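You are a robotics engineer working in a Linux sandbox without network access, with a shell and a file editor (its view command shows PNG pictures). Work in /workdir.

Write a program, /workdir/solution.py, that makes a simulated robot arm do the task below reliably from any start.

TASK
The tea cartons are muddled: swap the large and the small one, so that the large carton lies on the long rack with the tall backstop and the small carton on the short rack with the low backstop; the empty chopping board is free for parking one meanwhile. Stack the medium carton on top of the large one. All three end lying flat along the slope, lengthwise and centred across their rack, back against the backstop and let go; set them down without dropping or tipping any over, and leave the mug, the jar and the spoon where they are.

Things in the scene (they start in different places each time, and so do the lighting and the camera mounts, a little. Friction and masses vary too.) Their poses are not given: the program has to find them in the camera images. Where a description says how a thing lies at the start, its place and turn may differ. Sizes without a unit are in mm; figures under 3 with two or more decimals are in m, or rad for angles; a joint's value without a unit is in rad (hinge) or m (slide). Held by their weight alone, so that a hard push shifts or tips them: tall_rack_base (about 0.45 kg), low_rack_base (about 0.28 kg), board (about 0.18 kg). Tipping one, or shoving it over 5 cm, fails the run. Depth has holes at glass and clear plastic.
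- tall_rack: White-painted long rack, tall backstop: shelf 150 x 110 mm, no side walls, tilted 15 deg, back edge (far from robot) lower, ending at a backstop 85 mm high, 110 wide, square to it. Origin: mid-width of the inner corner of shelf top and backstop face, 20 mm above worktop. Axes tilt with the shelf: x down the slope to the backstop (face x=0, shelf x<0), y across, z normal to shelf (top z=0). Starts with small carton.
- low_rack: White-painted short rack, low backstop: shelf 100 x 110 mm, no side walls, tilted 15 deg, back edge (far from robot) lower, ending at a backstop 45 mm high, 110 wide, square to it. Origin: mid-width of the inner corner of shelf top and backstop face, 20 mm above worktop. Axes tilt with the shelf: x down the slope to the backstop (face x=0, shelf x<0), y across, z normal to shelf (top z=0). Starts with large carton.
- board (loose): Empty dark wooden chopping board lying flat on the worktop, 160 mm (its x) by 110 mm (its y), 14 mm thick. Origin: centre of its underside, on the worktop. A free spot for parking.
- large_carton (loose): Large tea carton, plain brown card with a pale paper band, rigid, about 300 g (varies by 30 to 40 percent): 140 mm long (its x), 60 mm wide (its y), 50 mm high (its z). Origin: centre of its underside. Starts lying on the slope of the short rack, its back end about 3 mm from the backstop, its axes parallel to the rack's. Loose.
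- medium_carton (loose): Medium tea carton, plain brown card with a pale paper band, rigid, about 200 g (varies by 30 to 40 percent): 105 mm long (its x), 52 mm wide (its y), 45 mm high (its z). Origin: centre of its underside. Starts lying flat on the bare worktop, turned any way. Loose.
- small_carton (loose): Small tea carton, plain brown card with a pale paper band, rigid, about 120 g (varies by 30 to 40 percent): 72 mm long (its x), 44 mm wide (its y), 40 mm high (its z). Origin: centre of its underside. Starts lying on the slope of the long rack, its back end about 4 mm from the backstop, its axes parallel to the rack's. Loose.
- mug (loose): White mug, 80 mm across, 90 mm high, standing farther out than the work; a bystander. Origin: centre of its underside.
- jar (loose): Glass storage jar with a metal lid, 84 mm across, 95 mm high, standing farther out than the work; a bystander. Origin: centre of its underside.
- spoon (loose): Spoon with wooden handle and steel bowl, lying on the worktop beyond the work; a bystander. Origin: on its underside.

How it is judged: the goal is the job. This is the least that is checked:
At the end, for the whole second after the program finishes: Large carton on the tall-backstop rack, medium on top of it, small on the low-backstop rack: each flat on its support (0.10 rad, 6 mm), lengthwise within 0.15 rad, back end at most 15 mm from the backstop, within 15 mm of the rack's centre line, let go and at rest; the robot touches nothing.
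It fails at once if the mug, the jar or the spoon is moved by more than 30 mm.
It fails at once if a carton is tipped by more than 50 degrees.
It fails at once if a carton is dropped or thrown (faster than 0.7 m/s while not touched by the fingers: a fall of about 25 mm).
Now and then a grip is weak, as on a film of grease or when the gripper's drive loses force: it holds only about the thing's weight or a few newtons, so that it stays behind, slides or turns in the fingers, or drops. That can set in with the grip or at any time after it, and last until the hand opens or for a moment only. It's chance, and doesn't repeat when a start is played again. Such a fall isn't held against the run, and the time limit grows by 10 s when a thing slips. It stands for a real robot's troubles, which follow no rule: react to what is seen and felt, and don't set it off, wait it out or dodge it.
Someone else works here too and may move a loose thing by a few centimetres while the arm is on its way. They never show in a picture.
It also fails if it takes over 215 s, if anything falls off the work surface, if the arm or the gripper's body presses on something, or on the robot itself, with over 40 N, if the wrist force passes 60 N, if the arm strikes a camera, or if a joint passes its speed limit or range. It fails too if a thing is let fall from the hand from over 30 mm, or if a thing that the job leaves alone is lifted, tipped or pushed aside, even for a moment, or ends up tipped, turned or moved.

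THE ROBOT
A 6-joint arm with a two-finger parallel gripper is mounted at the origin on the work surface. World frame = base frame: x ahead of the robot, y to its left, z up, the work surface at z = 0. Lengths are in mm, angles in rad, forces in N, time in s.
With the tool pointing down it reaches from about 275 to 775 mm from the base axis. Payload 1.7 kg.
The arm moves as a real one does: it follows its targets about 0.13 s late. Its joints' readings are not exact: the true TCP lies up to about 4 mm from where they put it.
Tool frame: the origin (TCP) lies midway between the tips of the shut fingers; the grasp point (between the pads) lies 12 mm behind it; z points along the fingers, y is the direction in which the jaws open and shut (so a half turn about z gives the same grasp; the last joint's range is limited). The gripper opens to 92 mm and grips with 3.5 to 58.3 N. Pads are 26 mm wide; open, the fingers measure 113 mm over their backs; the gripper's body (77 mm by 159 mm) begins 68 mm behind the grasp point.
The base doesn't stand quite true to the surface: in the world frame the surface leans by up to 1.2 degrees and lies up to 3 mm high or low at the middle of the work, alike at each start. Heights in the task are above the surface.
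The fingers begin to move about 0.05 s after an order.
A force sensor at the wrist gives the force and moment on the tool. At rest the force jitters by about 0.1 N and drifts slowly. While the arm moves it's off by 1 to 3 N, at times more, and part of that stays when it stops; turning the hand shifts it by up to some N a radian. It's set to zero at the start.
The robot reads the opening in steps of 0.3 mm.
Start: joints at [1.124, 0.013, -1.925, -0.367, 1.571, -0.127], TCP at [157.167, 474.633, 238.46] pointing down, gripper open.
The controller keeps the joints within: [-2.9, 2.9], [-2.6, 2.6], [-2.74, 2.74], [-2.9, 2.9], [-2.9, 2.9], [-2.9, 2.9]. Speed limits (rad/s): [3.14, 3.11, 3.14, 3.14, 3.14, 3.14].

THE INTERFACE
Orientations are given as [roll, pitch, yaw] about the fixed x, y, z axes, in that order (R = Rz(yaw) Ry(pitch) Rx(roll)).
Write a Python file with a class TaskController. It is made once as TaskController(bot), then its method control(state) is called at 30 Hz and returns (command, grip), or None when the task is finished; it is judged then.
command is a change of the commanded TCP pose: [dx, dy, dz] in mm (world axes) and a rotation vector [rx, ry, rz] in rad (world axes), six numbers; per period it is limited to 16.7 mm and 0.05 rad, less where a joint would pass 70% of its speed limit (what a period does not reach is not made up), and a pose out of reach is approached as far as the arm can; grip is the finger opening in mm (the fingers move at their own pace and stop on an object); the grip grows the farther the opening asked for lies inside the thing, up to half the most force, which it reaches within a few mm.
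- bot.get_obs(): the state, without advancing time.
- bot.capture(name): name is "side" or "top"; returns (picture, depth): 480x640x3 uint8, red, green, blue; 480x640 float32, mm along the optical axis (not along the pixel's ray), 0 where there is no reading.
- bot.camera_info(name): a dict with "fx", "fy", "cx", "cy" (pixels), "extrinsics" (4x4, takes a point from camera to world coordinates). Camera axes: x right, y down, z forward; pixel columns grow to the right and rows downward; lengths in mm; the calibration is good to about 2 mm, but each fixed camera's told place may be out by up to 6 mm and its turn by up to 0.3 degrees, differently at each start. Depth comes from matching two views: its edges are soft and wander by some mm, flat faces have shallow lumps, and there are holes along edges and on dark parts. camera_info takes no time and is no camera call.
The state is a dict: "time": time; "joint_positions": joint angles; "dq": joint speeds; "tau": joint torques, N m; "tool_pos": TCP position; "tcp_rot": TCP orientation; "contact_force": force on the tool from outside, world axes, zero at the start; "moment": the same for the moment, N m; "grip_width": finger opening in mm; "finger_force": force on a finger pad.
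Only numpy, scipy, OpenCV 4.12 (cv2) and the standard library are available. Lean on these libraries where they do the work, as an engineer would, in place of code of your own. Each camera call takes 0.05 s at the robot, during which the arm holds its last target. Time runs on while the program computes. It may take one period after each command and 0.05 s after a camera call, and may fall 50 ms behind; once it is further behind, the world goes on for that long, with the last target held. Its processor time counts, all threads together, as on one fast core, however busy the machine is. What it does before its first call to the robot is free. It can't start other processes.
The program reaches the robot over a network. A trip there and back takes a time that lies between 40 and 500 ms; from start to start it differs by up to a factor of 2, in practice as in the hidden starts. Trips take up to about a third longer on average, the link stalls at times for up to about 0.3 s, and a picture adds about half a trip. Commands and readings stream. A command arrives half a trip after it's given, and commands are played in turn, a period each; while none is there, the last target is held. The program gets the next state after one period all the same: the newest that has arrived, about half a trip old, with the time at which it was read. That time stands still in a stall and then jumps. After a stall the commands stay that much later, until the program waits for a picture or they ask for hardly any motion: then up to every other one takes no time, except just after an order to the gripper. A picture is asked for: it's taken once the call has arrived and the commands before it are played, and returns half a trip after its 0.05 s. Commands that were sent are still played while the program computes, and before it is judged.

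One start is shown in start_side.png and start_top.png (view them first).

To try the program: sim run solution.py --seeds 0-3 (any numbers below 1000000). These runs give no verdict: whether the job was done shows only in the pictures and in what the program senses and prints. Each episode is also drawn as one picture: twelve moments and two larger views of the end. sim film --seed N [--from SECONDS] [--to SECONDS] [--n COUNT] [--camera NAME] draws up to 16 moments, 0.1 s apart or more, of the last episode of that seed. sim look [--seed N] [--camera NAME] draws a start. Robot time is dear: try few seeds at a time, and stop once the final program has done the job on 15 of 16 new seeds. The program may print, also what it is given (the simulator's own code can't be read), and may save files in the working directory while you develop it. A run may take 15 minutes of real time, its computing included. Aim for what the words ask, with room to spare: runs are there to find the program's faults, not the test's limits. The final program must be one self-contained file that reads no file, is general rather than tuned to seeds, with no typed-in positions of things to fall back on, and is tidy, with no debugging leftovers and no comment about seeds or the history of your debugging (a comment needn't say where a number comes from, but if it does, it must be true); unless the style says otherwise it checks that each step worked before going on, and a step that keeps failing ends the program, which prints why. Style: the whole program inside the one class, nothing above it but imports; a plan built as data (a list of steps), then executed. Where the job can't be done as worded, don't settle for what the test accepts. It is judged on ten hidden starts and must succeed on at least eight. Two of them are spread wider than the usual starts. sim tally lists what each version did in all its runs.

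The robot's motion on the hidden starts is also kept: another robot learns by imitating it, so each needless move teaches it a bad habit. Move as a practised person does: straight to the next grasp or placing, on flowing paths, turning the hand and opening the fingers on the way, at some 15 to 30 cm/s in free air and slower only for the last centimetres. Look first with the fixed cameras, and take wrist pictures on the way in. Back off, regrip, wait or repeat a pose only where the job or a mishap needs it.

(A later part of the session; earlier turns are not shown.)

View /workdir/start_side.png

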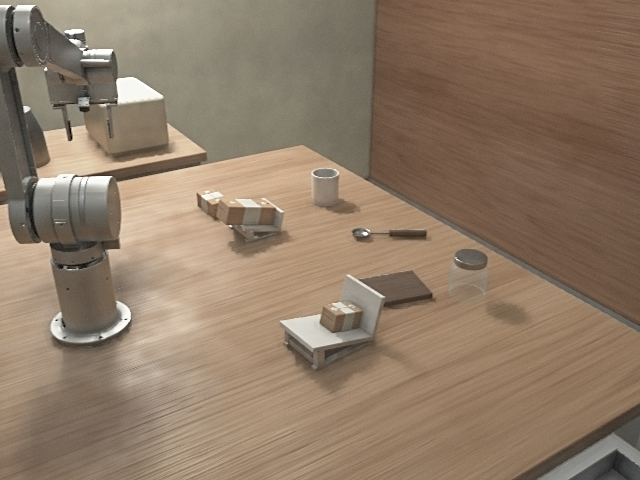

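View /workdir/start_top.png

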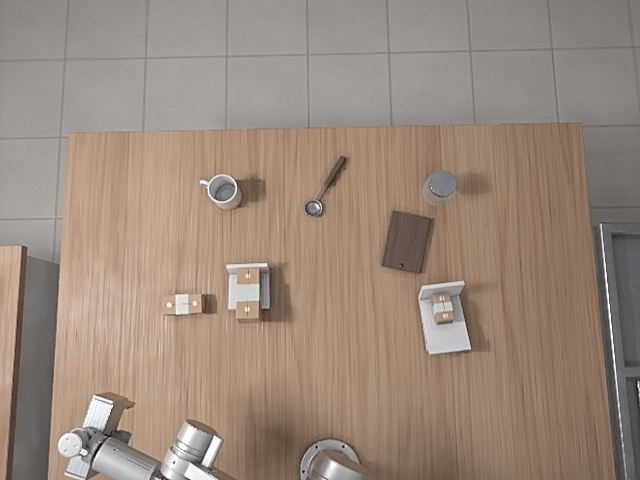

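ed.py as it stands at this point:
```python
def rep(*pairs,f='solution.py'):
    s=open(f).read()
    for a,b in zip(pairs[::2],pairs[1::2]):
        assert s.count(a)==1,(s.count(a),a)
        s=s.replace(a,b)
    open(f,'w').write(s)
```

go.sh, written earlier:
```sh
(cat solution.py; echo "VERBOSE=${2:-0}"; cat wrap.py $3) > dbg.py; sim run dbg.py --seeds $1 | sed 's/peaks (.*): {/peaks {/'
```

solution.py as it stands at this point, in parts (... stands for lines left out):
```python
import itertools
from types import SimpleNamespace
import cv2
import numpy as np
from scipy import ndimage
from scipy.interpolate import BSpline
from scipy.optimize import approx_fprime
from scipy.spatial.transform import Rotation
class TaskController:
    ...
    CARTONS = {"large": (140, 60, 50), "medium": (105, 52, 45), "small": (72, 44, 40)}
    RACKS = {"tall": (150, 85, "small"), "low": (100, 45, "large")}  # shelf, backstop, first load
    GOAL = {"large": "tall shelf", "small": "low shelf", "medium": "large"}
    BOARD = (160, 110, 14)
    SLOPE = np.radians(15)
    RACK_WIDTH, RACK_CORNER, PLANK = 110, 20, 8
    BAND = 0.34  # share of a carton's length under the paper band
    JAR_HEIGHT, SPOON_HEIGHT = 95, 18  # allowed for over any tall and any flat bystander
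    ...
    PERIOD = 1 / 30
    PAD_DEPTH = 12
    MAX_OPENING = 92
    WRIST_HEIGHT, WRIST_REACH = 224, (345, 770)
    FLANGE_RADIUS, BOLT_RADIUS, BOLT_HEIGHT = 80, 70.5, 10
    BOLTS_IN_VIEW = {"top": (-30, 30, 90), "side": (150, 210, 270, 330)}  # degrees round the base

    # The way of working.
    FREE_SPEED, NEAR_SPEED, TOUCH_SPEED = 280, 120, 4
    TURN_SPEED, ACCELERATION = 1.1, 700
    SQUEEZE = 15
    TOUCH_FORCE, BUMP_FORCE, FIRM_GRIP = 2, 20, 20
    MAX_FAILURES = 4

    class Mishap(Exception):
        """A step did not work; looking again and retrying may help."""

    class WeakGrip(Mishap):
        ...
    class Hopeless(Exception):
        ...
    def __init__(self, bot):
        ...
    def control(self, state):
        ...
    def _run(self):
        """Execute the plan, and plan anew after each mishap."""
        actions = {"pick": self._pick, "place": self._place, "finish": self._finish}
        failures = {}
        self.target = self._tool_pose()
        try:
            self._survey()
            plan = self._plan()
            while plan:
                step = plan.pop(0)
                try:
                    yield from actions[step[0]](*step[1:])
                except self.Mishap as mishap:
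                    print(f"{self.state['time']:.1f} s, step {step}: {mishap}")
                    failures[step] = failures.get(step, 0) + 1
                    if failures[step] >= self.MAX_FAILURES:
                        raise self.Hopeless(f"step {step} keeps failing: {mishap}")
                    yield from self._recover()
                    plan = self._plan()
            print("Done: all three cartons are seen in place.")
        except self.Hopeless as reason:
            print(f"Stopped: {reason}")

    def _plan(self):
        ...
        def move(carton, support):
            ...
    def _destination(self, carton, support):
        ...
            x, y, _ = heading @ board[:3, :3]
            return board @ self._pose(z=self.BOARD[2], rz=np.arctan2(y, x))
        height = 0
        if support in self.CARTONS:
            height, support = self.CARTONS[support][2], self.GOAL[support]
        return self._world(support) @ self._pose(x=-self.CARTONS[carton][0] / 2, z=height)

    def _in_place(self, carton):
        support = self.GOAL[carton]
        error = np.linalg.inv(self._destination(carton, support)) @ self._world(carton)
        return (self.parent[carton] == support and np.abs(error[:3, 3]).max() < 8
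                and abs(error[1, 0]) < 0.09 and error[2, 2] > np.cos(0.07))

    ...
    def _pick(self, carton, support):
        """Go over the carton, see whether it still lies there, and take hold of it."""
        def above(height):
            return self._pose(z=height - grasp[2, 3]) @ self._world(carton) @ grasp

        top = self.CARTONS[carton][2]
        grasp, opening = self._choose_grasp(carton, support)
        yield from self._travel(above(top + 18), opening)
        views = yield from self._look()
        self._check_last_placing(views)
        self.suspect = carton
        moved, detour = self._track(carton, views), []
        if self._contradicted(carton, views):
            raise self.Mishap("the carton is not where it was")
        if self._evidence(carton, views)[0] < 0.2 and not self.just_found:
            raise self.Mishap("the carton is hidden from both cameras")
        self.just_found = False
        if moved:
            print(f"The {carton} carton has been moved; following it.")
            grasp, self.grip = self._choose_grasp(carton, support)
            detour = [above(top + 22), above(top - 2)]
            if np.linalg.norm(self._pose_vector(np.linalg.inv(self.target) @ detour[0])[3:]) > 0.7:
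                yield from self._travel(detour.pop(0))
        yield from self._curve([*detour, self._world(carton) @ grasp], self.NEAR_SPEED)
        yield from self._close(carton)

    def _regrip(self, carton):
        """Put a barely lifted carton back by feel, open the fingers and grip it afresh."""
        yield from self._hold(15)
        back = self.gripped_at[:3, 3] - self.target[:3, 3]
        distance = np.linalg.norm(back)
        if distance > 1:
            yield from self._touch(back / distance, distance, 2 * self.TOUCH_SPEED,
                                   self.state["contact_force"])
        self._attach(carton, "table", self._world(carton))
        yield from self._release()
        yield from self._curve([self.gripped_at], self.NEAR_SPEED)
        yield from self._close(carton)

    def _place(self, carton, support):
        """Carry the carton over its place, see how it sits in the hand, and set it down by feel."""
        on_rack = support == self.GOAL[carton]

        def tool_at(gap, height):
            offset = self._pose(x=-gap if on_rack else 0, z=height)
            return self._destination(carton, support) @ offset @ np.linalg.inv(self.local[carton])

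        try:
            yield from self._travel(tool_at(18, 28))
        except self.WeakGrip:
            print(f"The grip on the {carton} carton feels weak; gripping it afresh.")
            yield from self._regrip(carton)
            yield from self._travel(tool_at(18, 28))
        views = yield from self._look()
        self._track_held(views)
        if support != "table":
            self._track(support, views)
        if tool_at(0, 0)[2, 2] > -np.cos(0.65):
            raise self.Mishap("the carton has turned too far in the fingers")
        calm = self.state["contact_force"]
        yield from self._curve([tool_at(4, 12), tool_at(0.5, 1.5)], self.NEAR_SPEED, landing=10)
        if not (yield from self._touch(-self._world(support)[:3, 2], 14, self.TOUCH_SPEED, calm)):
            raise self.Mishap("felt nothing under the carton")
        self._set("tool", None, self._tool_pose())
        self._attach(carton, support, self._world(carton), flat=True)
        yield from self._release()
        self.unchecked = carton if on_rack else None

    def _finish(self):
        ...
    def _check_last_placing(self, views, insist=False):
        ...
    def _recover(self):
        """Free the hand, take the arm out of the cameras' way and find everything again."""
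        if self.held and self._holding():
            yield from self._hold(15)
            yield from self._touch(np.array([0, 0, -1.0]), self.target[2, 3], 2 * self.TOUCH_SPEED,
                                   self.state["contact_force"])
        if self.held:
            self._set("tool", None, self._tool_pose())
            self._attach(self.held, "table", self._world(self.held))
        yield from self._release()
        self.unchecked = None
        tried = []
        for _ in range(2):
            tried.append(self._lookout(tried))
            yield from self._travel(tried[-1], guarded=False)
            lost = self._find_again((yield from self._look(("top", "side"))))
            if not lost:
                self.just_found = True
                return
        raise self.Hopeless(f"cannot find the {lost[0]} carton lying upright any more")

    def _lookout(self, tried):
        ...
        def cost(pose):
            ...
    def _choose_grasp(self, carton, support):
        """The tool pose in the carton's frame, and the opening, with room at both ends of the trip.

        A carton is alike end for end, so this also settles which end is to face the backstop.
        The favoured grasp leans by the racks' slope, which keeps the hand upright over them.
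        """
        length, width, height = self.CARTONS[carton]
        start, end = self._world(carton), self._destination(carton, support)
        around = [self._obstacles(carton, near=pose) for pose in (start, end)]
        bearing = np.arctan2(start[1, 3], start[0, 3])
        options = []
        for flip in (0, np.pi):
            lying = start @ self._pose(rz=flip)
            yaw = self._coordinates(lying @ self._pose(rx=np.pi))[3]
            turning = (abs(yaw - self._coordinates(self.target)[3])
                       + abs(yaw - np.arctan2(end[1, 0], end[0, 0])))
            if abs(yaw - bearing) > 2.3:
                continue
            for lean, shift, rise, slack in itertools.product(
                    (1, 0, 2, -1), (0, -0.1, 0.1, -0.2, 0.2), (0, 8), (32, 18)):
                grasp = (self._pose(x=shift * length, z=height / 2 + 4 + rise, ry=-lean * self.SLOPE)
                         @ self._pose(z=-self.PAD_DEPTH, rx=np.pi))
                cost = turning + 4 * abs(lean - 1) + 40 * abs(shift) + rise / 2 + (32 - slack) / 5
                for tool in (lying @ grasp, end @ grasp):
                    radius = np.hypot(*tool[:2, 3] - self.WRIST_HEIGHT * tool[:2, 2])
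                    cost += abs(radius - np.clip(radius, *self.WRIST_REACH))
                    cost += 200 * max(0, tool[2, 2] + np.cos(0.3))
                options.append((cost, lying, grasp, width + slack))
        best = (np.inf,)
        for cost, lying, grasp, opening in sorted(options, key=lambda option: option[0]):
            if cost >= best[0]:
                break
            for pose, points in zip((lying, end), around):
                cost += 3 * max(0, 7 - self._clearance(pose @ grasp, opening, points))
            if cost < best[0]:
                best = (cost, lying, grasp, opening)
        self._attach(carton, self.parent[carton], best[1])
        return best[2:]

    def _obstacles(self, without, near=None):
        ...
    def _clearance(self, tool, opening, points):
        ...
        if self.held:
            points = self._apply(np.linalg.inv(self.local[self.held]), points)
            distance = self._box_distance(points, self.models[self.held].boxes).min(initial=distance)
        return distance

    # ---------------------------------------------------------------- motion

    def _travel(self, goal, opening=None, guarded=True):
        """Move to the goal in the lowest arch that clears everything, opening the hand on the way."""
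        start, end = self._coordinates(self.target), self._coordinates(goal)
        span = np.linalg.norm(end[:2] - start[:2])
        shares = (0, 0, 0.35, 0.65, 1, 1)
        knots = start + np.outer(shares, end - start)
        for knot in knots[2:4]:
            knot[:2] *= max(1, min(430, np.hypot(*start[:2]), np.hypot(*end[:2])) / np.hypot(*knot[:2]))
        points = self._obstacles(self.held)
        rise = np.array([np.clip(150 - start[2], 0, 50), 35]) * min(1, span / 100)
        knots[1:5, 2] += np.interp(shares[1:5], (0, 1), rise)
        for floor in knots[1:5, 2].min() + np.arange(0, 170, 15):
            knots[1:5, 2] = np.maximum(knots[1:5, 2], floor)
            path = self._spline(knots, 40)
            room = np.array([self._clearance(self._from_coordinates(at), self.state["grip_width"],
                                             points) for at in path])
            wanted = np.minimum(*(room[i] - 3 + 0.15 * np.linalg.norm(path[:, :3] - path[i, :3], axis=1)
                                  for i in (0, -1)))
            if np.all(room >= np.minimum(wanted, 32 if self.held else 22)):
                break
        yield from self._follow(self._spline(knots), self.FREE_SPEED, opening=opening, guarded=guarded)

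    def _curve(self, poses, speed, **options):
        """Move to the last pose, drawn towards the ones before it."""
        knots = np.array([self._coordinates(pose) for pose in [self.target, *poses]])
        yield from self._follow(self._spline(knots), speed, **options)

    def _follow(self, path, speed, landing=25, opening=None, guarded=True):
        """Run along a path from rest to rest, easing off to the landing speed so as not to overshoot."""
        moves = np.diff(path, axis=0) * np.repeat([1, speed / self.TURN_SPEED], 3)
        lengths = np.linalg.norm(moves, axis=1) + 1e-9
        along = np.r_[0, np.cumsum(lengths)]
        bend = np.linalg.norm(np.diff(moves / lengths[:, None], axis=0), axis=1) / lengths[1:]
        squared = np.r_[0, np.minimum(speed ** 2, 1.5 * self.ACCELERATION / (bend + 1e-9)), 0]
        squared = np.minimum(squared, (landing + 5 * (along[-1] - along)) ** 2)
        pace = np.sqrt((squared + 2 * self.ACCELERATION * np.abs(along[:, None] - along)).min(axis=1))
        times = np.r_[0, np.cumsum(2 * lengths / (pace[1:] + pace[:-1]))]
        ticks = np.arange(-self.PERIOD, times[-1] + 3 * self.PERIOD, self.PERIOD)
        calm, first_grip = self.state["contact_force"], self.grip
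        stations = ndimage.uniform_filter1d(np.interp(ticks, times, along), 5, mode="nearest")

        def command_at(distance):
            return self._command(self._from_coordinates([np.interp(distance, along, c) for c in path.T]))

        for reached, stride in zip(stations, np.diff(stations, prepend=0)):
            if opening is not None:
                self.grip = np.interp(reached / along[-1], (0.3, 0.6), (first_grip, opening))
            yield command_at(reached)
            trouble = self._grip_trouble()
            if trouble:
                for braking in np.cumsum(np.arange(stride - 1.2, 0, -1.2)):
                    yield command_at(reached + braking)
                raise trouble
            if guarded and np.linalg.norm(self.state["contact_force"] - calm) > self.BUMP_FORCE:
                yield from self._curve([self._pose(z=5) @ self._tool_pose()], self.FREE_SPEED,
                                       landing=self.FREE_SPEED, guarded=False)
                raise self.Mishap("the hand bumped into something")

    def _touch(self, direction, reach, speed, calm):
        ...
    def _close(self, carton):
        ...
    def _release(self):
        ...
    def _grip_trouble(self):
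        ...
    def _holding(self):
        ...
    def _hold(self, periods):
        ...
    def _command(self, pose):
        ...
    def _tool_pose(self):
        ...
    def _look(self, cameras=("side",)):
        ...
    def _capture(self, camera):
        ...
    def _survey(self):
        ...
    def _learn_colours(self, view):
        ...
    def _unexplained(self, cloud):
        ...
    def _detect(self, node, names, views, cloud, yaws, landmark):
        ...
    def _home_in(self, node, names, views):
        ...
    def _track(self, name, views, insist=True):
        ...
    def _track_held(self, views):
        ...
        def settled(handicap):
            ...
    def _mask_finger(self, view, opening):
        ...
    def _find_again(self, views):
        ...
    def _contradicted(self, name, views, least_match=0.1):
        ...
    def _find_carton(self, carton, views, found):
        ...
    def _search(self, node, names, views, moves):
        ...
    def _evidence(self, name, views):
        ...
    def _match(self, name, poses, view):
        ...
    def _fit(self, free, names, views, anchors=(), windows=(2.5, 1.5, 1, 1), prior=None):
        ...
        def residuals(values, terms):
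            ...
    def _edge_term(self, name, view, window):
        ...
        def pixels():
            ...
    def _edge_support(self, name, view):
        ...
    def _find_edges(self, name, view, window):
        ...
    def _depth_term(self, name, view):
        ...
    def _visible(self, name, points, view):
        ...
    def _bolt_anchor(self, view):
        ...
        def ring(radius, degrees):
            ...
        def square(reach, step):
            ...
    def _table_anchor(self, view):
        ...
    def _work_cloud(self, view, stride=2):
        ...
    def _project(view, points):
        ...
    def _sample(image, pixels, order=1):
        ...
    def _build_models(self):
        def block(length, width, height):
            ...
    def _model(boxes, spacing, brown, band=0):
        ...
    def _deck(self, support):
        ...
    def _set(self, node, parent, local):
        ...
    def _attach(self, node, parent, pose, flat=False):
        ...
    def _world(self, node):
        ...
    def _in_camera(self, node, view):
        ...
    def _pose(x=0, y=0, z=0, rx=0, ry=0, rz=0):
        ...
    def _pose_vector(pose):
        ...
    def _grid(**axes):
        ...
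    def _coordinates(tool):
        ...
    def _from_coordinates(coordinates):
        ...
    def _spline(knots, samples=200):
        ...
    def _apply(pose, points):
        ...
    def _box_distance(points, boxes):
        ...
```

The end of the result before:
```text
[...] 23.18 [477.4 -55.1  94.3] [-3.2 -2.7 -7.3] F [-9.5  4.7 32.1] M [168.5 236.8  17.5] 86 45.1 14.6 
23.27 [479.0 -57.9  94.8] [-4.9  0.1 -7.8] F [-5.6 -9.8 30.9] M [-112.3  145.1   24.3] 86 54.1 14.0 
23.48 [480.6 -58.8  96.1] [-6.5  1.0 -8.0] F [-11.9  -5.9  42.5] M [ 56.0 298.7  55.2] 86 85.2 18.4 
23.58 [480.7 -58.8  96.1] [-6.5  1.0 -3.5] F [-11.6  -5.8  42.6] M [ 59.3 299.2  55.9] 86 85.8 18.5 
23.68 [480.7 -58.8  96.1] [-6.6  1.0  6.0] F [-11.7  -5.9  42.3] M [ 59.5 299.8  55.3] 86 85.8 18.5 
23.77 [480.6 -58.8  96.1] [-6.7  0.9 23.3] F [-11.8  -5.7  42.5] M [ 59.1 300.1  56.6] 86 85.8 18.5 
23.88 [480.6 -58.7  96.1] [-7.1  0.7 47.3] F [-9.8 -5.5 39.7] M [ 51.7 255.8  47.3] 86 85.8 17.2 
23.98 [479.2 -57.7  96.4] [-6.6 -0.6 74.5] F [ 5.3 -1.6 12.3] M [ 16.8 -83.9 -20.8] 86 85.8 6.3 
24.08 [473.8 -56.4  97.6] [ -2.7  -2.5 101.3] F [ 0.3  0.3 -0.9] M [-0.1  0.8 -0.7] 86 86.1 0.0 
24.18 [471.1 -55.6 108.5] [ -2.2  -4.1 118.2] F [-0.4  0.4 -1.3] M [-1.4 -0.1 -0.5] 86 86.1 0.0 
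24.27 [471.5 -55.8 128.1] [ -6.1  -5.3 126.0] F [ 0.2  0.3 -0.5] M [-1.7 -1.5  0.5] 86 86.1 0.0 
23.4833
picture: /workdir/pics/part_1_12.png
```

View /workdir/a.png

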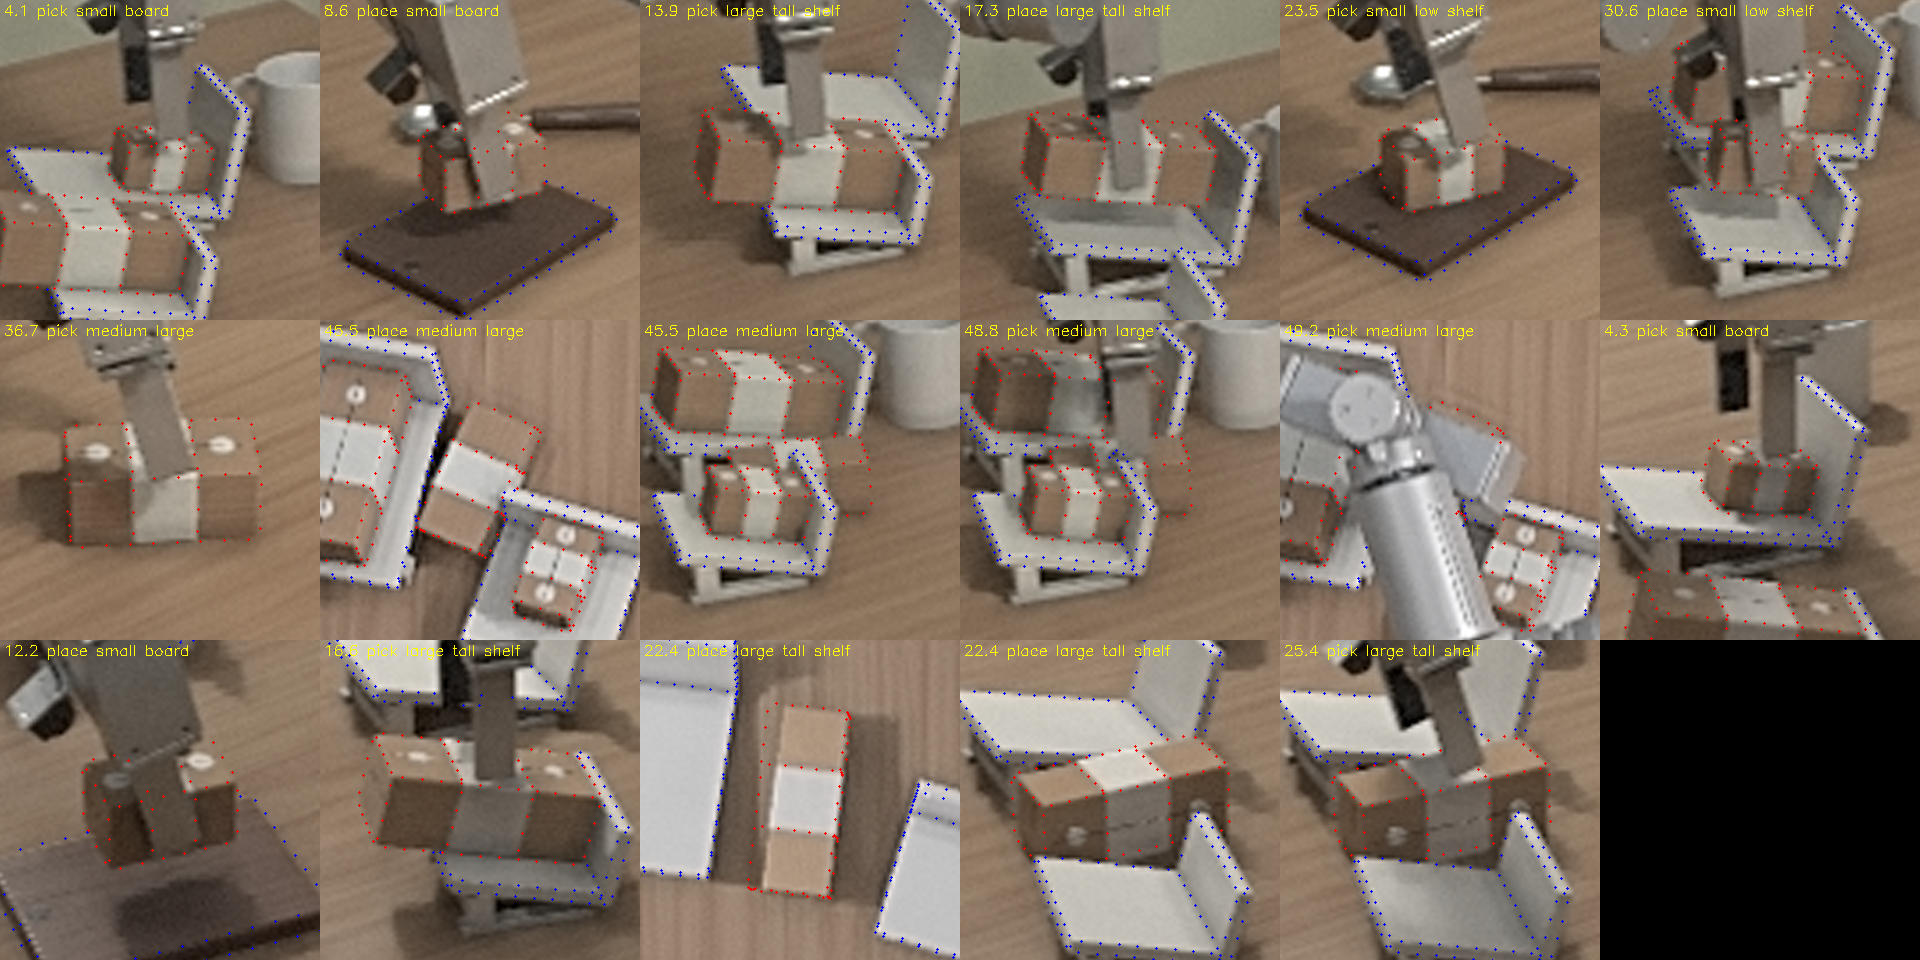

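```bash
cd /workdir; python3 - <<'E'
from ed import rep
s=open('solution.py').read()
s=s.replace("self._travel(tool_at(18, 28))","self._travel(tool_at(18, hover))").replace("guarded=True","bump=BUMP_FORCE").replace("guarded=False","bump=np.inf").replace("guarded=guarded","bump=bump")
open('solution.py','w').write(s)
def between(a,b): return s[s.index(a):s.index(b)]
rep("SQUEEZE = 15","SQUEEZE = 10",
"        try:\n            yield from self._travel(tool_at","""        # Stop so low that the fingertips already reach below the top of the carton's place.
        hover = max(18, self.CARTONS[carton][2] - np.linalg.inv(self.local[carton])[2, 3] - 4)
        try:
            yield from self._travel(tool_at""",
'if guarded and np.linalg.norm(self.state["contact_force"] - calm) > self.BUMP_FORCE:','if np.linalg.norm(self.state["contact_force"] - calm) > bump:',
between("        def command_at(","        for reached, stride"),
'''        def pose_at(distance):
            return self._from_coordinates([np.interp(distance, along, column) for column in path.T])

''',
"            yield command_at(reached)\n","            yield self._command(pose_at(reached))\n",
"""                for braking in np.cumsum(np.arange(stride - 1.2, 0, -1.2)):
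                    yield command_at(reached + braking)
""","""                # An emptied hand rises as it brakes, to keep off the carton that fell from it.
                climb = 0 if self._holding() else 4
                for tick in range(1, 9):
                    reached += max(0, stride - 1.2 * tick)
                    yield self._command(self._pose(z=climb * tick) @ pose_at(reached))
""",
"        yield from self._hold(15)\n        back =","        yield from self._hold(8)\n        back =",
"(0, -0.1, 0.1, -0.2, 0.2), (0, 8), (32, 18)","np.linspace(-0.3, 0.3, 7), (0, 8), (32, 18, 12)",
"""            for pose, points in zip((lying, end), around):
                cost += 3 * max(0, 7 - self._clearance(pose @ grasp, opening, points))
            if cost < best[0]:
                best = (cost, lying, grasp, opening)
""","""            room = [self._clearance(pose @ grasp, opening, points)
                    for pose, points in zip((lying, end), around)]
            cost += 3 * sum(max(0, 7 - gap) for gap in room)
            if cost < best[0]:
                best = (cost, lying, grasp, opening, room[0])
""",
"The tool pose in the carton's frame, and the opening, with room at both ends of the trip.","A grasp that fits at both ends of the trip: tool pose on the carton, opening, room to spare.",
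"grasp, opening = self._choose_grasp","grasp, opening, room = self._choose_grasp",
"grasp, self.grip = self._choose_grasp","grasp, self.grip, room = self._choose_grasp",
"        yield from self._curve([*detour, self._world(carton) @ grasp], self.NEAR_SPEED)\n",
"""        yield from self._curve([*detour, self._world(carton) @ grasp],
                               self.NEAR_SPEED if room > 2 else self.TIGHT_SPEED, bump=self.BUMP_FORCE / 2)
""",
"FREE_SPEED, NEAR_SPEED, TOUCH_SPEED = 280, 120, 4","FREE_SPEED, NEAR_SPEED, TIGHT_SPEED, TOUCH_SPEED = 280, 120, 14, 4",
"            calm = ","            calm = ",) if 0 else None
E
grep -c "guarded" solution.py
```

```text
1
```

```bash
cd /workdir; python3 - <<'E'
from ed import rep
s=open('solution.py').read()
def between(a,b): return s[s.index(a):s.index(b)]
rep("SQUEEZE = 15","SQUEEZE = 10",
"        try:\n            yield from self._travel(tool_at","""        # Pause so low that a carton sliding down from here would still lie between the fingertips.
        hover = max(18, self.CARTONS[carton][2] - np.linalg.inv(self.local[carton])[2, 3] - 4)
        try:
            yield from self._travel(tool_at""",
'if guarded and np.linalg.norm(self.state["contact_force"] - calm) > self.BUMP_FORCE:','if np.linalg.norm(self.state["contact_force"] - calm) > bump:',
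between("        def command_at(","        for reached, stride"),
'''        def pose_at(distance):
            return self._from_coordinates([np.interp(distance, along, column) for column in path.T])

''',
"            yield command_at(reached)\n","            yield self._command(pose_at(reached))\n",
"""                for braking in np.cumsum(np.arange(stride - 1.2, 0, -1.2)):
                    yield command_at(reached + braking)
""","""                # An emptied hand rises as it brakes, to keep off the carton that fell from it.
                climb = 0 if self._holding() else 4
                for tick in range(1, 9):
                    reached += max(0, stride - 1.2 * tick)
                    yield self._command(self._pose(z=climb * tick) @ pose_at(reached))
""",
"        yield from self._hold(15)\n        back =","        yield from self._hold(10)\n        back =",
"(0, -0.1, 0.1, -0.2, 0.2), (0, 8), (32, 18)","np.linspace(-0.3, 0.3, 7), (0, 8), (32, 18, 12)",
"""            for pose, points in zip((lying, end), around):
                cost += 3 * max(0, 7 - self._clearance(pose @ grasp, opening, points))
            if cost < best[0]:
                best = (cost, lying, grasp, opening)
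""","""            room = [self._clearance(pose @ grasp, opening, points)
                    for pose, points in zip((lying, end), around)]
            cost += 3 * sum(max(0, 7 - gap) for gap in room)
            if cost < best[0]:
                best = (cost, lying, grasp, opening, room[0])
""",
"The tool pose in the carton's frame, and the opening, with room at both ends of the trip.","A grasp that fits at both ends of the trip: tool pose on the carton, opening, room to spare.",
"grasp, opening = self._choose_grasp","grasp, opening, room = self._choose_grasp",
"grasp, self.grip = self._choose_grasp","grasp, self.grip, room = self._choose_grasp",
"        yield from self._curve([*detour, self._world(carton) @ grasp], self.NEAR_SPEED)\n",
"""        yield from self._curve([*detour, self._world(carton) @ grasp],
                               self.NEAR_SPEED if room > 2 else self.TIGHT_SPEED, bump=self.BUMP_FORCE / 2)
""",
'''            print("Done: all three cartons are seen in place.")
''','''            print("Done. As last seen:")
            for carton in self.CARTONS:
                error = self._goal_error(carton)
                print(f"  {carton}: {-error[0, 3]:.1f} mm from the backstop, {error[1, 3]:.1f} mm off "
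                      f"centre, turned {error[1, 0]:.2f} rad")
''',
between("    def _in_place(","                and abs(error[1, 0])"),
'''    def _goal_error(self, carton):
        return np.linalg.inv(self._destination(carton, self.GOAL[carton])) @ self._world(carton)

    def _in_place(self, carton):
        error = self._goal_error(carton)
        return (self.parent[carton] == self.GOAL[carton] and np.abs(error[:3, 3]).max() < 8
''')
E
sh go.sh 14 0 inj.py; sim run solution.py --seeds 100-107 | sed 's/peaks (.*): {/peaks {/'; sed -n 55,440p solution.py
```

```text
seed 14: stopped at 50.49 s: the program stopped with an error, or used up its computing time (50.49 s, 1.38 s of it while the program computed)
  peaks {'wrist_N': 32.14, 'joint_speed': 0.31}
  printed:
    Traceback (most recent call last):
      File "/workdir/dbg.py", line 1046, in control
        r=_Dbg.control(s,st)
      File "/workdir/dbg.py", line 1019, in control
        try: r=_Base.control(s,st)
               ~~~~~~~~~~~~~^^^^^^
      File "/workdir/dbg.py", line 73, in control
        return next(self.job, None)
      File "/workdir/dbg.py", line 88, in _run
        yield from actions[step[0]](*step[1:])
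      File "/workdir/dbg.py", line 1027, in _pick
        def _pick(s,*a): s.step=('pick',*a); yield from _Base._pick(s,*a)
                                             ^^^^^^^^^^^^^^^^^^^^^^^^^^^^
      File "/workdir/dbg.py", line 172, in _pick
        self.NEAR_SPEED if room > 2 else self.TIGHT_SPEED, bump=self.BUMP_FORCE / 2)
                                         ^^^^^^^^^^^^^^^^
    AttributeError: 'TaskController' object has no attribute 'TIGHT_SPEED'. Did you mean: 'TOUCH_SPEED'?
    id 65090
      6.6 INJECT weak
    The grip on the small carton feels weak; gripping it afresh.
      12.8 held small [ 0.6  1.2  3.7  0.  -1.8  0. ] 0.51 0.80 ff 29.1
      22.9 INJECT drop ('large', 'tall shelf') [463.1 -13.8 116.9] 43.43964464196545
    23.7 s, step ('place', 'large', 'tall shelf'): the carton slipped out of the fingers
      27.1 track tall shelf 2 [ 1.7 -3.5 -0.3] 0.72 0.78
      27.1 find large True tall shelf [-69.8  37.7   0.    0.    0.   -2.3] 0.97 0.85
      45.2 held small [-3.6  0.4  0.1 -0.  -1.  -0. ] 0.51 0.77 ff 29.1
seed 14 drawn, picture: /workdir/pics/film_25_14.png
1 run
seed 100: ran (48.91 s, 1.08 s of it while the program computed)
  peaks {'wrist_N': 9.35, 'joint_speed': 0.41}
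  printed:
    The grip on the medium carton feels weak; gripping it afresh.
    Done. As last seen:
      large: -1.3 mm from the backstop, 1.6 mm off centre, turned -0.01 rad
      medium: -0.2 mm from the backstop, 1.3 mm off centre, turned -0.00 rad
      small: -1.5 mm from the backstop, 2.0 mm off centre, turned -0.01 rad
seed 101: ran (48.08 s, 1.26 s of it while the program computed)
  peaks {'wrist_N': 9.44, 'joint_speed': 0.31}
  printed:
    Done. As last seen:
      large: -0.1 mm from the backstop, 0.7 mm off centre, turned 0.04 rad
      medium: 0.9 mm from the backstop, 0.2 mm off centre, turned 0.01 rad
      small: 0.2 mm from the backstop, 0.3 mm off centre, turned -0.03 rad
seed 102: ran (49.18 s, 1.28 s of it while the program computed)
  peaks {'wrist_N': 10.42, 'joint_speed': 0.39}; upsets: ['medium_carton was moved 26 mm at 3.3 s']
  printed:
    The medium carton has been moved; following it.
    Done. As last seen:
      large: -1.3 mm from the backstop, 1.9 mm off centre, turned 0.02 rad
      medium: -0.7 mm from the backstop, 1.0 mm off centre, turned -0.00 rad
      small: -0.0 mm from the backstop, -1.0 mm off centre, turned -0.02 rad
seed 103: ran (42.8 s, 1.28 s of it while the program computed)
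  peaks {'wrist_N': 10.22, 'joint_speed': 0.31}; upsets: ['medium_carton was moved 18 mm at 2.5 s']
  printed:
    The medium carton has been moved; following it.
    Done. As last seen:
      large: -0.9 mm from the backstop, 0.9 mm off centre, turned 0.00 rad
      medium: 0.1 mm from the backstop, 0.2 mm off centre, turned -0.00 rad
      small: -0.4 mm from the backstop, 0.2 mm off centre, turned -0.02 rad
seed 104: ran (49.18 s, 1.17 s of it while the program computed)
  peaks {'wrist_N': 9.29, 'joint_speed': 0.3}
  printed:
    The grip on the small carton feels weak; gripping it afresh.
    Done. As last seen:
      large: -1.5 mm from the backstop, 1.9 mm off centre, turned -0.01 rad
      medium: 0.2 mm from the backstop, 0.7 mm off centre, turned -0.03 rad
      small: -0.5 mm from the backstop, 1.5 mm off centre, turned -0.01 rad
seed 105: ran (48.62 s, 1.07 s of it while the program computed)
  peaks {'wrist_N': 10.6, 'joint_speed': 0.38}; upsets: ['medium_carton was moved 29 mm at 3.2 s']
  printed:
    The medium carton has been moved; following it.
    Done. As last seen:
      large: -0.6 mm from the backstop, -1.2 mm off centre, turned 0.01 rad
      medium: -1.2 mm from the backstop, 0.1 mm off centre, turned 0.01 rad
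      small: -0.9 mm from the backstop, 0.9 mm off centre, turned -0.04 rad
seed 106: ran (46.39 s, 1.23 s of it while the program computed)
  peaks {'wrist_N': 9.89, 'joint_speed': 0.23}
  printed:
    Done. As last seen:
      large: -1.9 mm from the backstop, 0.9 mm off centre, turned -0.00 rad
      medium: -1.4 mm from the backstop, 3.4 mm off centre, turned 0.02 rad
      small: -1.4 mm from the backstop, 1.9 mm off centre, turned -0.01 rad
seed 107: ran (45.15 s, 1.43 s of it while the program computed)
  peaks {'wrist_N': 6.85, 'joint_speed': 0.38}
  printed:
    Done. As last seen:
      large: -1.2 mm from the backstop, 0.4 mm off centre, turned 0.00 rad
      medium: 1.0 mm from the backstop, 0.0 mm off centre, turned 0.01 rad
      small: -1.2 mm from the backstop, -1.2 mm off centre, turned 0.02 rad
seed 100 drawn, picture: /workdir/pics/film_33_100.png
seed 101 drawn, picture: /workdir/pics/film_33_101.png
seed 102 drawn, picture: /workdir/pics/film_33_102.png
seed 103 drawn, picture: /workdir/pics/film_33_103.png
seed 104 drawn, picture: /workdir/pics/film_33_104.png
seed 105 drawn, picture: /workdir/pics/film_33_105.png
seed 106 drawn, picture: /workdir/pics/film_33_106.png
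seed 107 drawn, picture: /workdir/pics/film_33_107.png
8 run

    def __init__(self, bot):
        self.bot = bot
        self.models = self._build_models()
        self.parent, self.local = {}, {}
        self.pale_limit = {"top": 0.17, "side": 0.2}  # brownness that parts paper from card
        self.bystanders = np.empty((0, 3))
        self.free_spot = None
        self.state = self.target = None
        self.grip = self.MAX_OPENING
        self.held, self.gripped_at = None, np.eye(4)
        self.unchecked = None  # the carton that has been set down but not looked at since
        self.just_found = False  # whether all cartons were found anew just before this pick
        self.suspect = None  # the carton that a mishap would concern
        self.job = self._run()

    def control(self, state):
        self.state = state
        return next(self.job, None)

    # ------------------------------------------------------------------ plan

    def _run(self):
        """Execute the plan, and plan anew after each mishap."""
        actions = {"pick": self._pick, "place": self._place, "finish": self._finish}
        failures = {}
        self.target = self._tool_pose()
        try:
            self._survey()
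            plan = self._plan()
            while plan:
                step = plan.pop(0)
                try:
                    yield from actions[step[0]](*step[1:])
                except self.Mishap as mishap:
                    print(f"{self.state['time']:.1f} s, step {step}: {mishap}")
                    failures[step] = failures.get(step, 0) + 1
                    if failures[step] >= self.MAX_FAILURES:
                        raise self.Hopeless(f"step {step} keeps failing: {mishap}")
                    yield from self._recover()
                    plan = self._plan()
            print("Done. As last seen:")
            for carton in self.CARTONS:
                error = self._goal_error(carton)
                print(f"  {carton}: {-error[0, 3]:.1f} mm from the backstop, {error[1, 3]:.1f} mm off "
                      f"centre, turned {error[1, 0]:.2f} rad")
        except self.Hopeless as reason:
            print(f"Stopped: {reason}")

    def _plan(self):
        """The list of steps that leads from the scene as last seen to the goal."""
        lies_on = {carton: self.parent[carton] for carton in self.CARTONS}
        done = {carton for carton in self.CARTONS if self._in_place(carton)}
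        steps = []

        def move(carton, support):
            steps.extend([("pick", carton, support), ("place", carton, support)])
            lies_on[carton] = support
            done.discard(carton)

        for carton, support in self.GOAL.items():
            if carton in done:
                continue
            for other in reversed(self.CARTONS):
                if other != carton and lies_on[other] in (carton, support):
                    move(other, "table" if "board" in lies_on.values() else "board")
            move(carton, support)
        return steps + [("finish",)]

    def _destination(self, carton, support):
        """The world pose at which a carton is to lie on a support."""
        if support == "table":
            return self.free_spot
        if support == "board":
            board = self._world("board")
            heading = self._world("tall rack")[:3, 0] + self._world("low rack")[:3, 0]
            x, y, _ = heading @ board[:3, :3]
            return board @ self._pose(z=self.BOARD[2], rz=np.arctan2(y, x))
        height = 0
        if support in self.CARTONS:
            height, support = self.CARTONS[support][2], self.GOAL[support]
        return self._world(support) @ self._pose(x=-self.CARTONS[carton][0] / 2, z=height)

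    def _goal_error(self, carton):
        return np.linalg.inv(self._destination(carton, self.GOAL[carton])) @ self._world(carton)

    def _in_place(self, carton):
        error = self._goal_error(carton)
        return (self.parent[carton] == self.GOAL[carton] and np.abs(error[:3, 3]).max() < 8
                and abs(error[1, 0]) < 0.09 and error[2, 2] > np.cos(0.07))

    # ----------------------------------------------------------------- steps

    def _pick(self, carton, support):
        """Go over the carton, see whether it still lies there, and take hold of it."""
        def above(height):
            return self._pose(z=height - grasp[2, 3]) @ self._world(carton) @ grasp

        top = self.CARTONS[carton][2]
        grasp, opening, room = self._choose_grasp(carton, support)
        yield from self._travel(above(top + 18), opening)
        views = yield from self._look()
        self._check_last_placing(views)
        self.suspect = carton
        moved, detour = self._track(carton, views), []
        if self._contradicted(carton, views):
            raise self.Mishap("the carton is not where it was")
        if self._evidence(carton, views)[0] < 0.2 and not self.just_found:
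            raise self.Mishap("the carton is hidden from both cameras")
        self.just_found = False
        if moved:
            print(f"The {carton} carton has been moved; following it.")
            grasp, self.grip, room = self._choose_grasp(carton, support)
            detour = [above(top + 22), above(top - 2)]
            if np.linalg.norm(self._pose_vector(np.linalg.inv(self.target) @ detour[0])[3:]) > 0.7:
                yield from self._travel(detour.pop(0))
        yield from self._curve([*detour, self._world(carton) @ grasp],
                               self.NEAR_SPEED if room > 2 else self.TIGHT_SPEED, bump=self.BUMP_FORCE / 2)
        yield from self._close(carton)

    def _regrip(self, carton):
        """Put a barely lifted carton back by feel, open the fingers and grip it afresh."""
        yield from self._hold(10)
        back = self.gripped_at[:3, 3] - self.target[:3, 3]
        distance = np.linalg.norm(back)
        if distance > 1:
            yield from self._touch(back / distance, distance, 2 * self.TOUCH_SPEED,
                                   self.state["contact_force"])
        self._attach(carton, "table", self._world(carton))
        yield from self._release()
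        yield from self._curve([self.gripped_at], self.NEAR_SPEED)
        yield from self._close(carton)

    def _place(self, carton, support):
        """Carry the carton over its place, see how it sits in the hand, and set it down by feel."""
        on_rack = support == self.GOAL[carton]

        def tool_at(gap, height):
            offset = self._pose(x=-gap if on_rack else 0, z=height)
            return self._destination(carton, support) @ offset @ np.linalg.inv(self.local[carton])

        # Pause so low that a carton sliding down from here would still lie between the fingertips.
        hover = max(18, self.CARTONS[carton][2] - np.linalg.inv(self.local[carton])[2, 3] - 4)
        try:
            yield from self._travel(tool_at(18, hover))
        except self.WeakGrip:
            print(f"The grip on the {carton} carton feels weak; gripping it afresh.")
            yield from self._regrip(carton)
            yield from self._travel(tool_at(18, hover))
        views = yield from self._look()
        self._track_held(views)
        if support != "table":
            self._track(support, views)
        if tool_at(0, 0)[2, 2] > -np.cos(0.65):
            raise self.Mishap("the carton has turned too far in the fingers")
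        calm = self.state["contact_force"]
        yield from self._curve([tool_at(4, 12), tool_at(0.5, 1.5)], self.NEAR_SPEED, landing=10)
        if not (yield from self._touch(-self._world(support)[:3, 2], 14, self.TOUCH_SPEED, calm)):
            raise self.Mishap("felt nothing under the carton")
        self._set("tool", None, self._tool_pose())
        self._attach(carton, support, self._world(carton), flat=True)
        yield from self._release()
        self.unchecked = carton if on_rack else None

    def _finish(self):
        """Lift the hand clear and check the result."""
        yield from self._curve([self._pose(z=80) @ self.target], self.FREE_SPEED)
        views = yield from self._look()
        for carton in self.CARTONS:
            self.unchecked = carton
            self._check_last_placing(views, insist=True)

    def _check_last_placing(self, views, insist=False):
        carton, self.unchecked = self.unchecked, None
        if carton:
            self.suspect = carton
            for name in (self.GOAL[carton], carton):
                self._track(name, views, insist)
            if self._contradicted(carton, views) or not self._in_place(carton):
                raise self.Mishap(f"the {carton} carton does not lie as it should")

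    def _recover(self):
        """Free the hand, take the arm out of the cameras' way and find everything again."""
        if self.held and self._holding():
            yield from self._hold(15)
            yield from self._touch(np.array([0, 0, -1.0]), self.target[2, 3], 2 * self.TOUCH_SPEED,
                                   self.state["contact_force"])
        if self.held:
            self._set("tool", None, self._tool_pose())
            self._attach(self.held, "table", self._world(self.held))
        yield from self._release()
        self.unchecked = None
        tried = []
        for _ in range(2):
            tried.append(self._lookout(tried))
            yield from self._travel(tried[-1], bump=np.inf)
            lost = self._find_again((yield from self._look(("top", "side"))))
            if not lost:
                self.just_found = True
                return
        raise self.Hopeless(f"cannot find the {lost[0]} carton lying upright any more")

    def _lookout(self, tried):
        """A new, drawn-in tool pose nearby at which the hand hides no carton from the top camera."""
        camera = self._world("top")[:3, 3]
        spots = np.array([self.gripped_at, *map(self._world, self.CARTONS)])[:, :3, 3] * [1, 1, 0]
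        sight = np.vstack([spots + (camera - spots) * z / camera[2] for z in (250, 375, 500)]
                          + [pose[:3, 3] for pose in tried])

        def cost(pose):
            gap = np.linalg.norm(sight[:, :2] - pose[:2, 3], axis=1).min()
            return np.linalg.norm(pose[:2, 3] - self.target[:2, 3]) + 10 * max(0, 170 - gap)

        return min((self._pose(rz=bearing) @ self._pose(x=320, z=200, rx=np.pi)
                    for bearing in np.linspace(-1.3, 1.3, 27)), key=cost)

    # ---------------------------------------------------- grasps and clearance

    def _choose_grasp(self, carton, support):
        """A grasp that fits at both ends of the trip: tool pose on the carton, opening, room to spare.

        A carton is alike end for end, so this also settles which end is to face the backstop.
        The favoured grasp leans by the racks' slope, which keeps the hand upright over them.
        """
        length, width, height = self.CARTONS[carton]
        start, end = self._world(carton), self._destination(carton, support)
        around = [self._obstacles(carton, near=pose) for pose in (start, end)]
        bearing = np.arctan2(start[1, 3], start[0, 3])
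        options = []
        for flip in (0, np.pi):
            lying = start @ self._pose(rz=flip)
            yaw = self._coordinates(lying @ self._pose(rx=np.pi))[3]
            turning = (abs(yaw - self._coordinates(self.target)[3])
                       + abs(yaw - np.arctan2(end[1, 0], end[0, 0])))
            if abs(yaw - bearing) > 2.3:
                continue
            for lean, shift, rise, slack in itertools.product(
                    (1, 0, 2, -1), np.linspace(-0.3, 0.3, 7), (0, 8), (32, 18, 12)):
                grasp = (self._pose(x=shift * length, z=height / 2 + 4 + rise, ry=-lean * self.SLOPE)
                         @ self._pose(z=-self.PAD_DEPTH, rx=np.pi))
                cost = turning + 4 * abs(lean - 1) + 40 * abs(shift) + rise / 2 + (32 - slack) / 5
                for tool in (lying @ grasp, end @ grasp):
                    radius = np.hypot(*tool[:2, 3] - self.WRIST_HEIGHT * tool[:2, 2])
                    cost += abs(radius - np.clip(radius, *self.WRIST_REACH))
                    cost += 200 * max(0, tool[2, 2] + np.cos(0.3))
                options.append((cost, lying, grasp, width + slack))
        best = (np.inf,)
        for cost, lying, grasp, opening in sorted(options, key=lambda option: option[0]):
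            if cost >= best[0]:
                break
            room = [self._clearance(pose @ grasp, opening, points)
                    for pose, points in zip((lying, end), around)]
            cost += 3 * sum(max(0, 7 - gap) for gap in room)
            if cost < best[0]:
                best = (cost, lying, grasp, opening, room[0])
        self._attach(carton, self.parent[carton], best[1])
        return best[2:]

    def _obstacles(self, without, near=None):
        """Points on everything but one carton, optionally only those near a pose."""
        points = np.vstack([self.bystanders] + [self._apply(self._world(name), model.points)
                                                for name, model in self.models.items()
                                                if name != without])
        if near is None:
            return points
        return points[np.linalg.norm(points[:, :2] - near[:2, 3], axis=1) < 170]

    def _clearance(self, tool, opening, points):
        """Least distance of the points from the fingers, the (padded) body and a held carton."""
        points = self._apply(np.linalg.inv(tool), points)
        points = points[np.abs(points[:, :2]).max(axis=1) < 130]
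        half = opening / 2
        hand = np.array([[(-13, half, -80), (13, half + 11, 0)],
                         [(-13, -half - 11, -80), (13, -half, 0)],
                         [(-58, -87, -300), (34, 87, -73)]])
        distance = self._box_distance(points, hand).min(initial=100)
        if self.held:
            points = self._apply(np.linalg.inv(self.local[self.held]), points)
            distance = self._box_distance(points, self.models[self.held].boxes).min(initial=distance)
        return distance

    # ---------------------------------------------------------------- motion

    def _travel(self, goal, opening=None, bump=BUMP_FORCE):
        """Move to the goal in the lowest arch that clears everything, opening the hand on the way."""
        start, end = self._coordinates(self.target), self._coordinates(goal)
        span = np.linalg.norm(end[:2] - start[:2])
        shares = (0, 0, 0.35, 0.65, 1, 1)
        knots = start + np.outer(shares, end - start)
        for knot in knots[2:4]:
            knot[:2] *= max(1, min(430, np.hypot(*start[:2]), np.hypot(*end[:2])) / np.hypot(*knot[:2]))
        points = self._obstacles(self.held)
        rise = np.array([np.clip(150 - start[2], 0, 50), 35]) * min(1, span / 100)
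        knots[1:5, 2] += np.interp(shares[1:5], (0, 1), rise)
        for floor in knots[1:5, 2].min() + np.arange(0, 170, 15):
            knots[1:5, 2] = np.maximum(knots[1:5, 2], floor)
            path = self._spline(knots, 40)
            room = np.array([self._clearance(self._from_coordinates(at), self.state["grip_width"],
                                             points) for at in path])
            wanted = np.minimum(*(room[i] - 3 + 0.15 * np.linalg.norm(path[:, :3] - path[i, :3], axis=1)
                                  for i in (0, -1)))
            if np.all(room >= np.minimum(wanted, 32 if self.held else 22)):
                break
        yield from self._follow(self._spline(knots), self.FREE_SPEED, opening=opening, bump=bump)

    def _curve(self, poses, speed, **options):
        """Move to the last pose, drawn towards the ones before it."""
        knots = np.array([self._coordinates(pose) for pose in [self.target, *poses]])
        yield from self._follow(self._spline(knots), speed, **options)

    def _follow(self, path, speed, landing=25, opening=None, bump=BUMP_FORCE):
        """Run along a path from rest to rest, easing off to the landing speed so as not to overshoot."""
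        moves = np.diff(path, axis=0) * np.repeat([1, speed / self.TURN_SPEED], 3)
        lengths = np.linalg.norm(moves, axis=1) + 1e-9
        along = np.r_[0, np.cumsum(lengths)]
        bend = np.linalg.norm(np.diff(moves / lengths[:, None], axis=0), axis=1) / lengths[1:]
        squared = np.r_[0, np.minimum(speed ** 2, 1.5 * self.ACCELERATION / (bend + 1e-9)), 0]
        squared = np.minimum(squared, (landing + 5 * (along[-1] - along)) ** 2)
        pace = np.sqrt((squared + 2 * self.ACCELERATION * np.abs(along[:, None] - along)).min(axis=1))
        times = np.r_[0, np.cumsum(2 * lengths / (pace[1:] + pace[:-1]))]
        ticks = np.arange(-self.PERIOD, times[-1] + 3 * self.PERIOD, self.PERIOD)
        calm, first_grip = self.state["contact_force"], self.grip
        stations = ndimage.uniform_filter1d(np.interp(ticks, times, along), 5, mode="nearest")

        def pose_at(distance):
            return self._from_coordinates([np.interp(distance, along, column) for column in path.T])

        for reached, stride in zip(stations, np.diff(stations, prepend=0)):
            if opening is not None:
                self.grip = np.interp(reached / along[-1], (0.3, 0.6), (first_grip, opening))
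            yield self._command(pose_at(reached))
            trouble = self._grip_trouble()
            if trouble:
                # An emptied hand rises as it brakes, to keep off the carton that fell from it.
                climb = 0 if self._holding() else 4
                for tick in range(1, 9):
                    reached += max(0, stride - 1.2 * tick)
                    yield self._command(self._pose(z=climb * tick) @ pose_at(reached))
                raise trouble
            if np.linalg.norm(self.state["contact_force"] - calm) > bump:
                yield from self._curve([self._pose(z=5) @ self._tool_pose()], self.FREE_SPEED,
                                       landing=self.FREE_SPEED, bump=np.inf)
                raise self.Mishap("the hand bumped into something")

    def _touch(self, direction, reach, speed, calm):
        """Creep on until the force against the motion exceeds the calm one; tell whether it did."""
        origin = self.target
        for tick in range(1, int((reach / speed + 0.6) / self.PERIOD)):
            gone = min(reach, tick * self.PERIOD * speed)
            yield self._command(self._pose(*direction * gone) @ origin)
            arrived = (self.state["tool_pos"] - origin[:3, 3]) @ direction
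            resistance = (calm - self.state["contact_force"]) @ direction
            if resistance > (self.TOUCH_FORCE if arrived > -2 else 4 * self.TOUCH_FORCE):
                yield self._command(self._pose(*direction * min(arrived, gone)) @ origin)
                return True
        return False

    def _close(self, carton):
        """Shut the fingers and check by the opening that they hold the carton across its width."""
        _, width, height = self.CARTONS[carton]
        self.grip = width - self.SQUEEZE
        for _ in range(45):
            before = self.state
            yield from self._hold(1)
            opening = self.state["grip_width"]
            if (self.state["time"] > before["time"] and abs(opening - before["grip_width"]) < 0.5
                    and opening < width + 2):
                break
        if abs(opening - height) < 1.5:
            yield from self._release()
            raise self.Hopeless(f"the {carton} carton lies on its side and cannot be righted")
        if abs(opening - width) > 3:
            raise self.Mishap(f"the fingers stopped at {opening:.0f} mm instead of {width} mm")
        self._set("tool", None, self._tool_pose())
        self._attach(carton, "tool", self._world(carton))
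        self.held, self.gripped_at = carton, self.target

    def _release(self):
        """Open the fingers and wait until they are seen to part."""
        width = self.CARTONS[self.held][1] if self.held else self.state["grip_width"]
        self.held = None
        self.grip = min(self.MAX_OPENING, width + 26)
        for _ in range(90):
            yield from self._hold(1)
            if self.state["grip_width"] > min(width + 3, self.grip - 3):
                return
```

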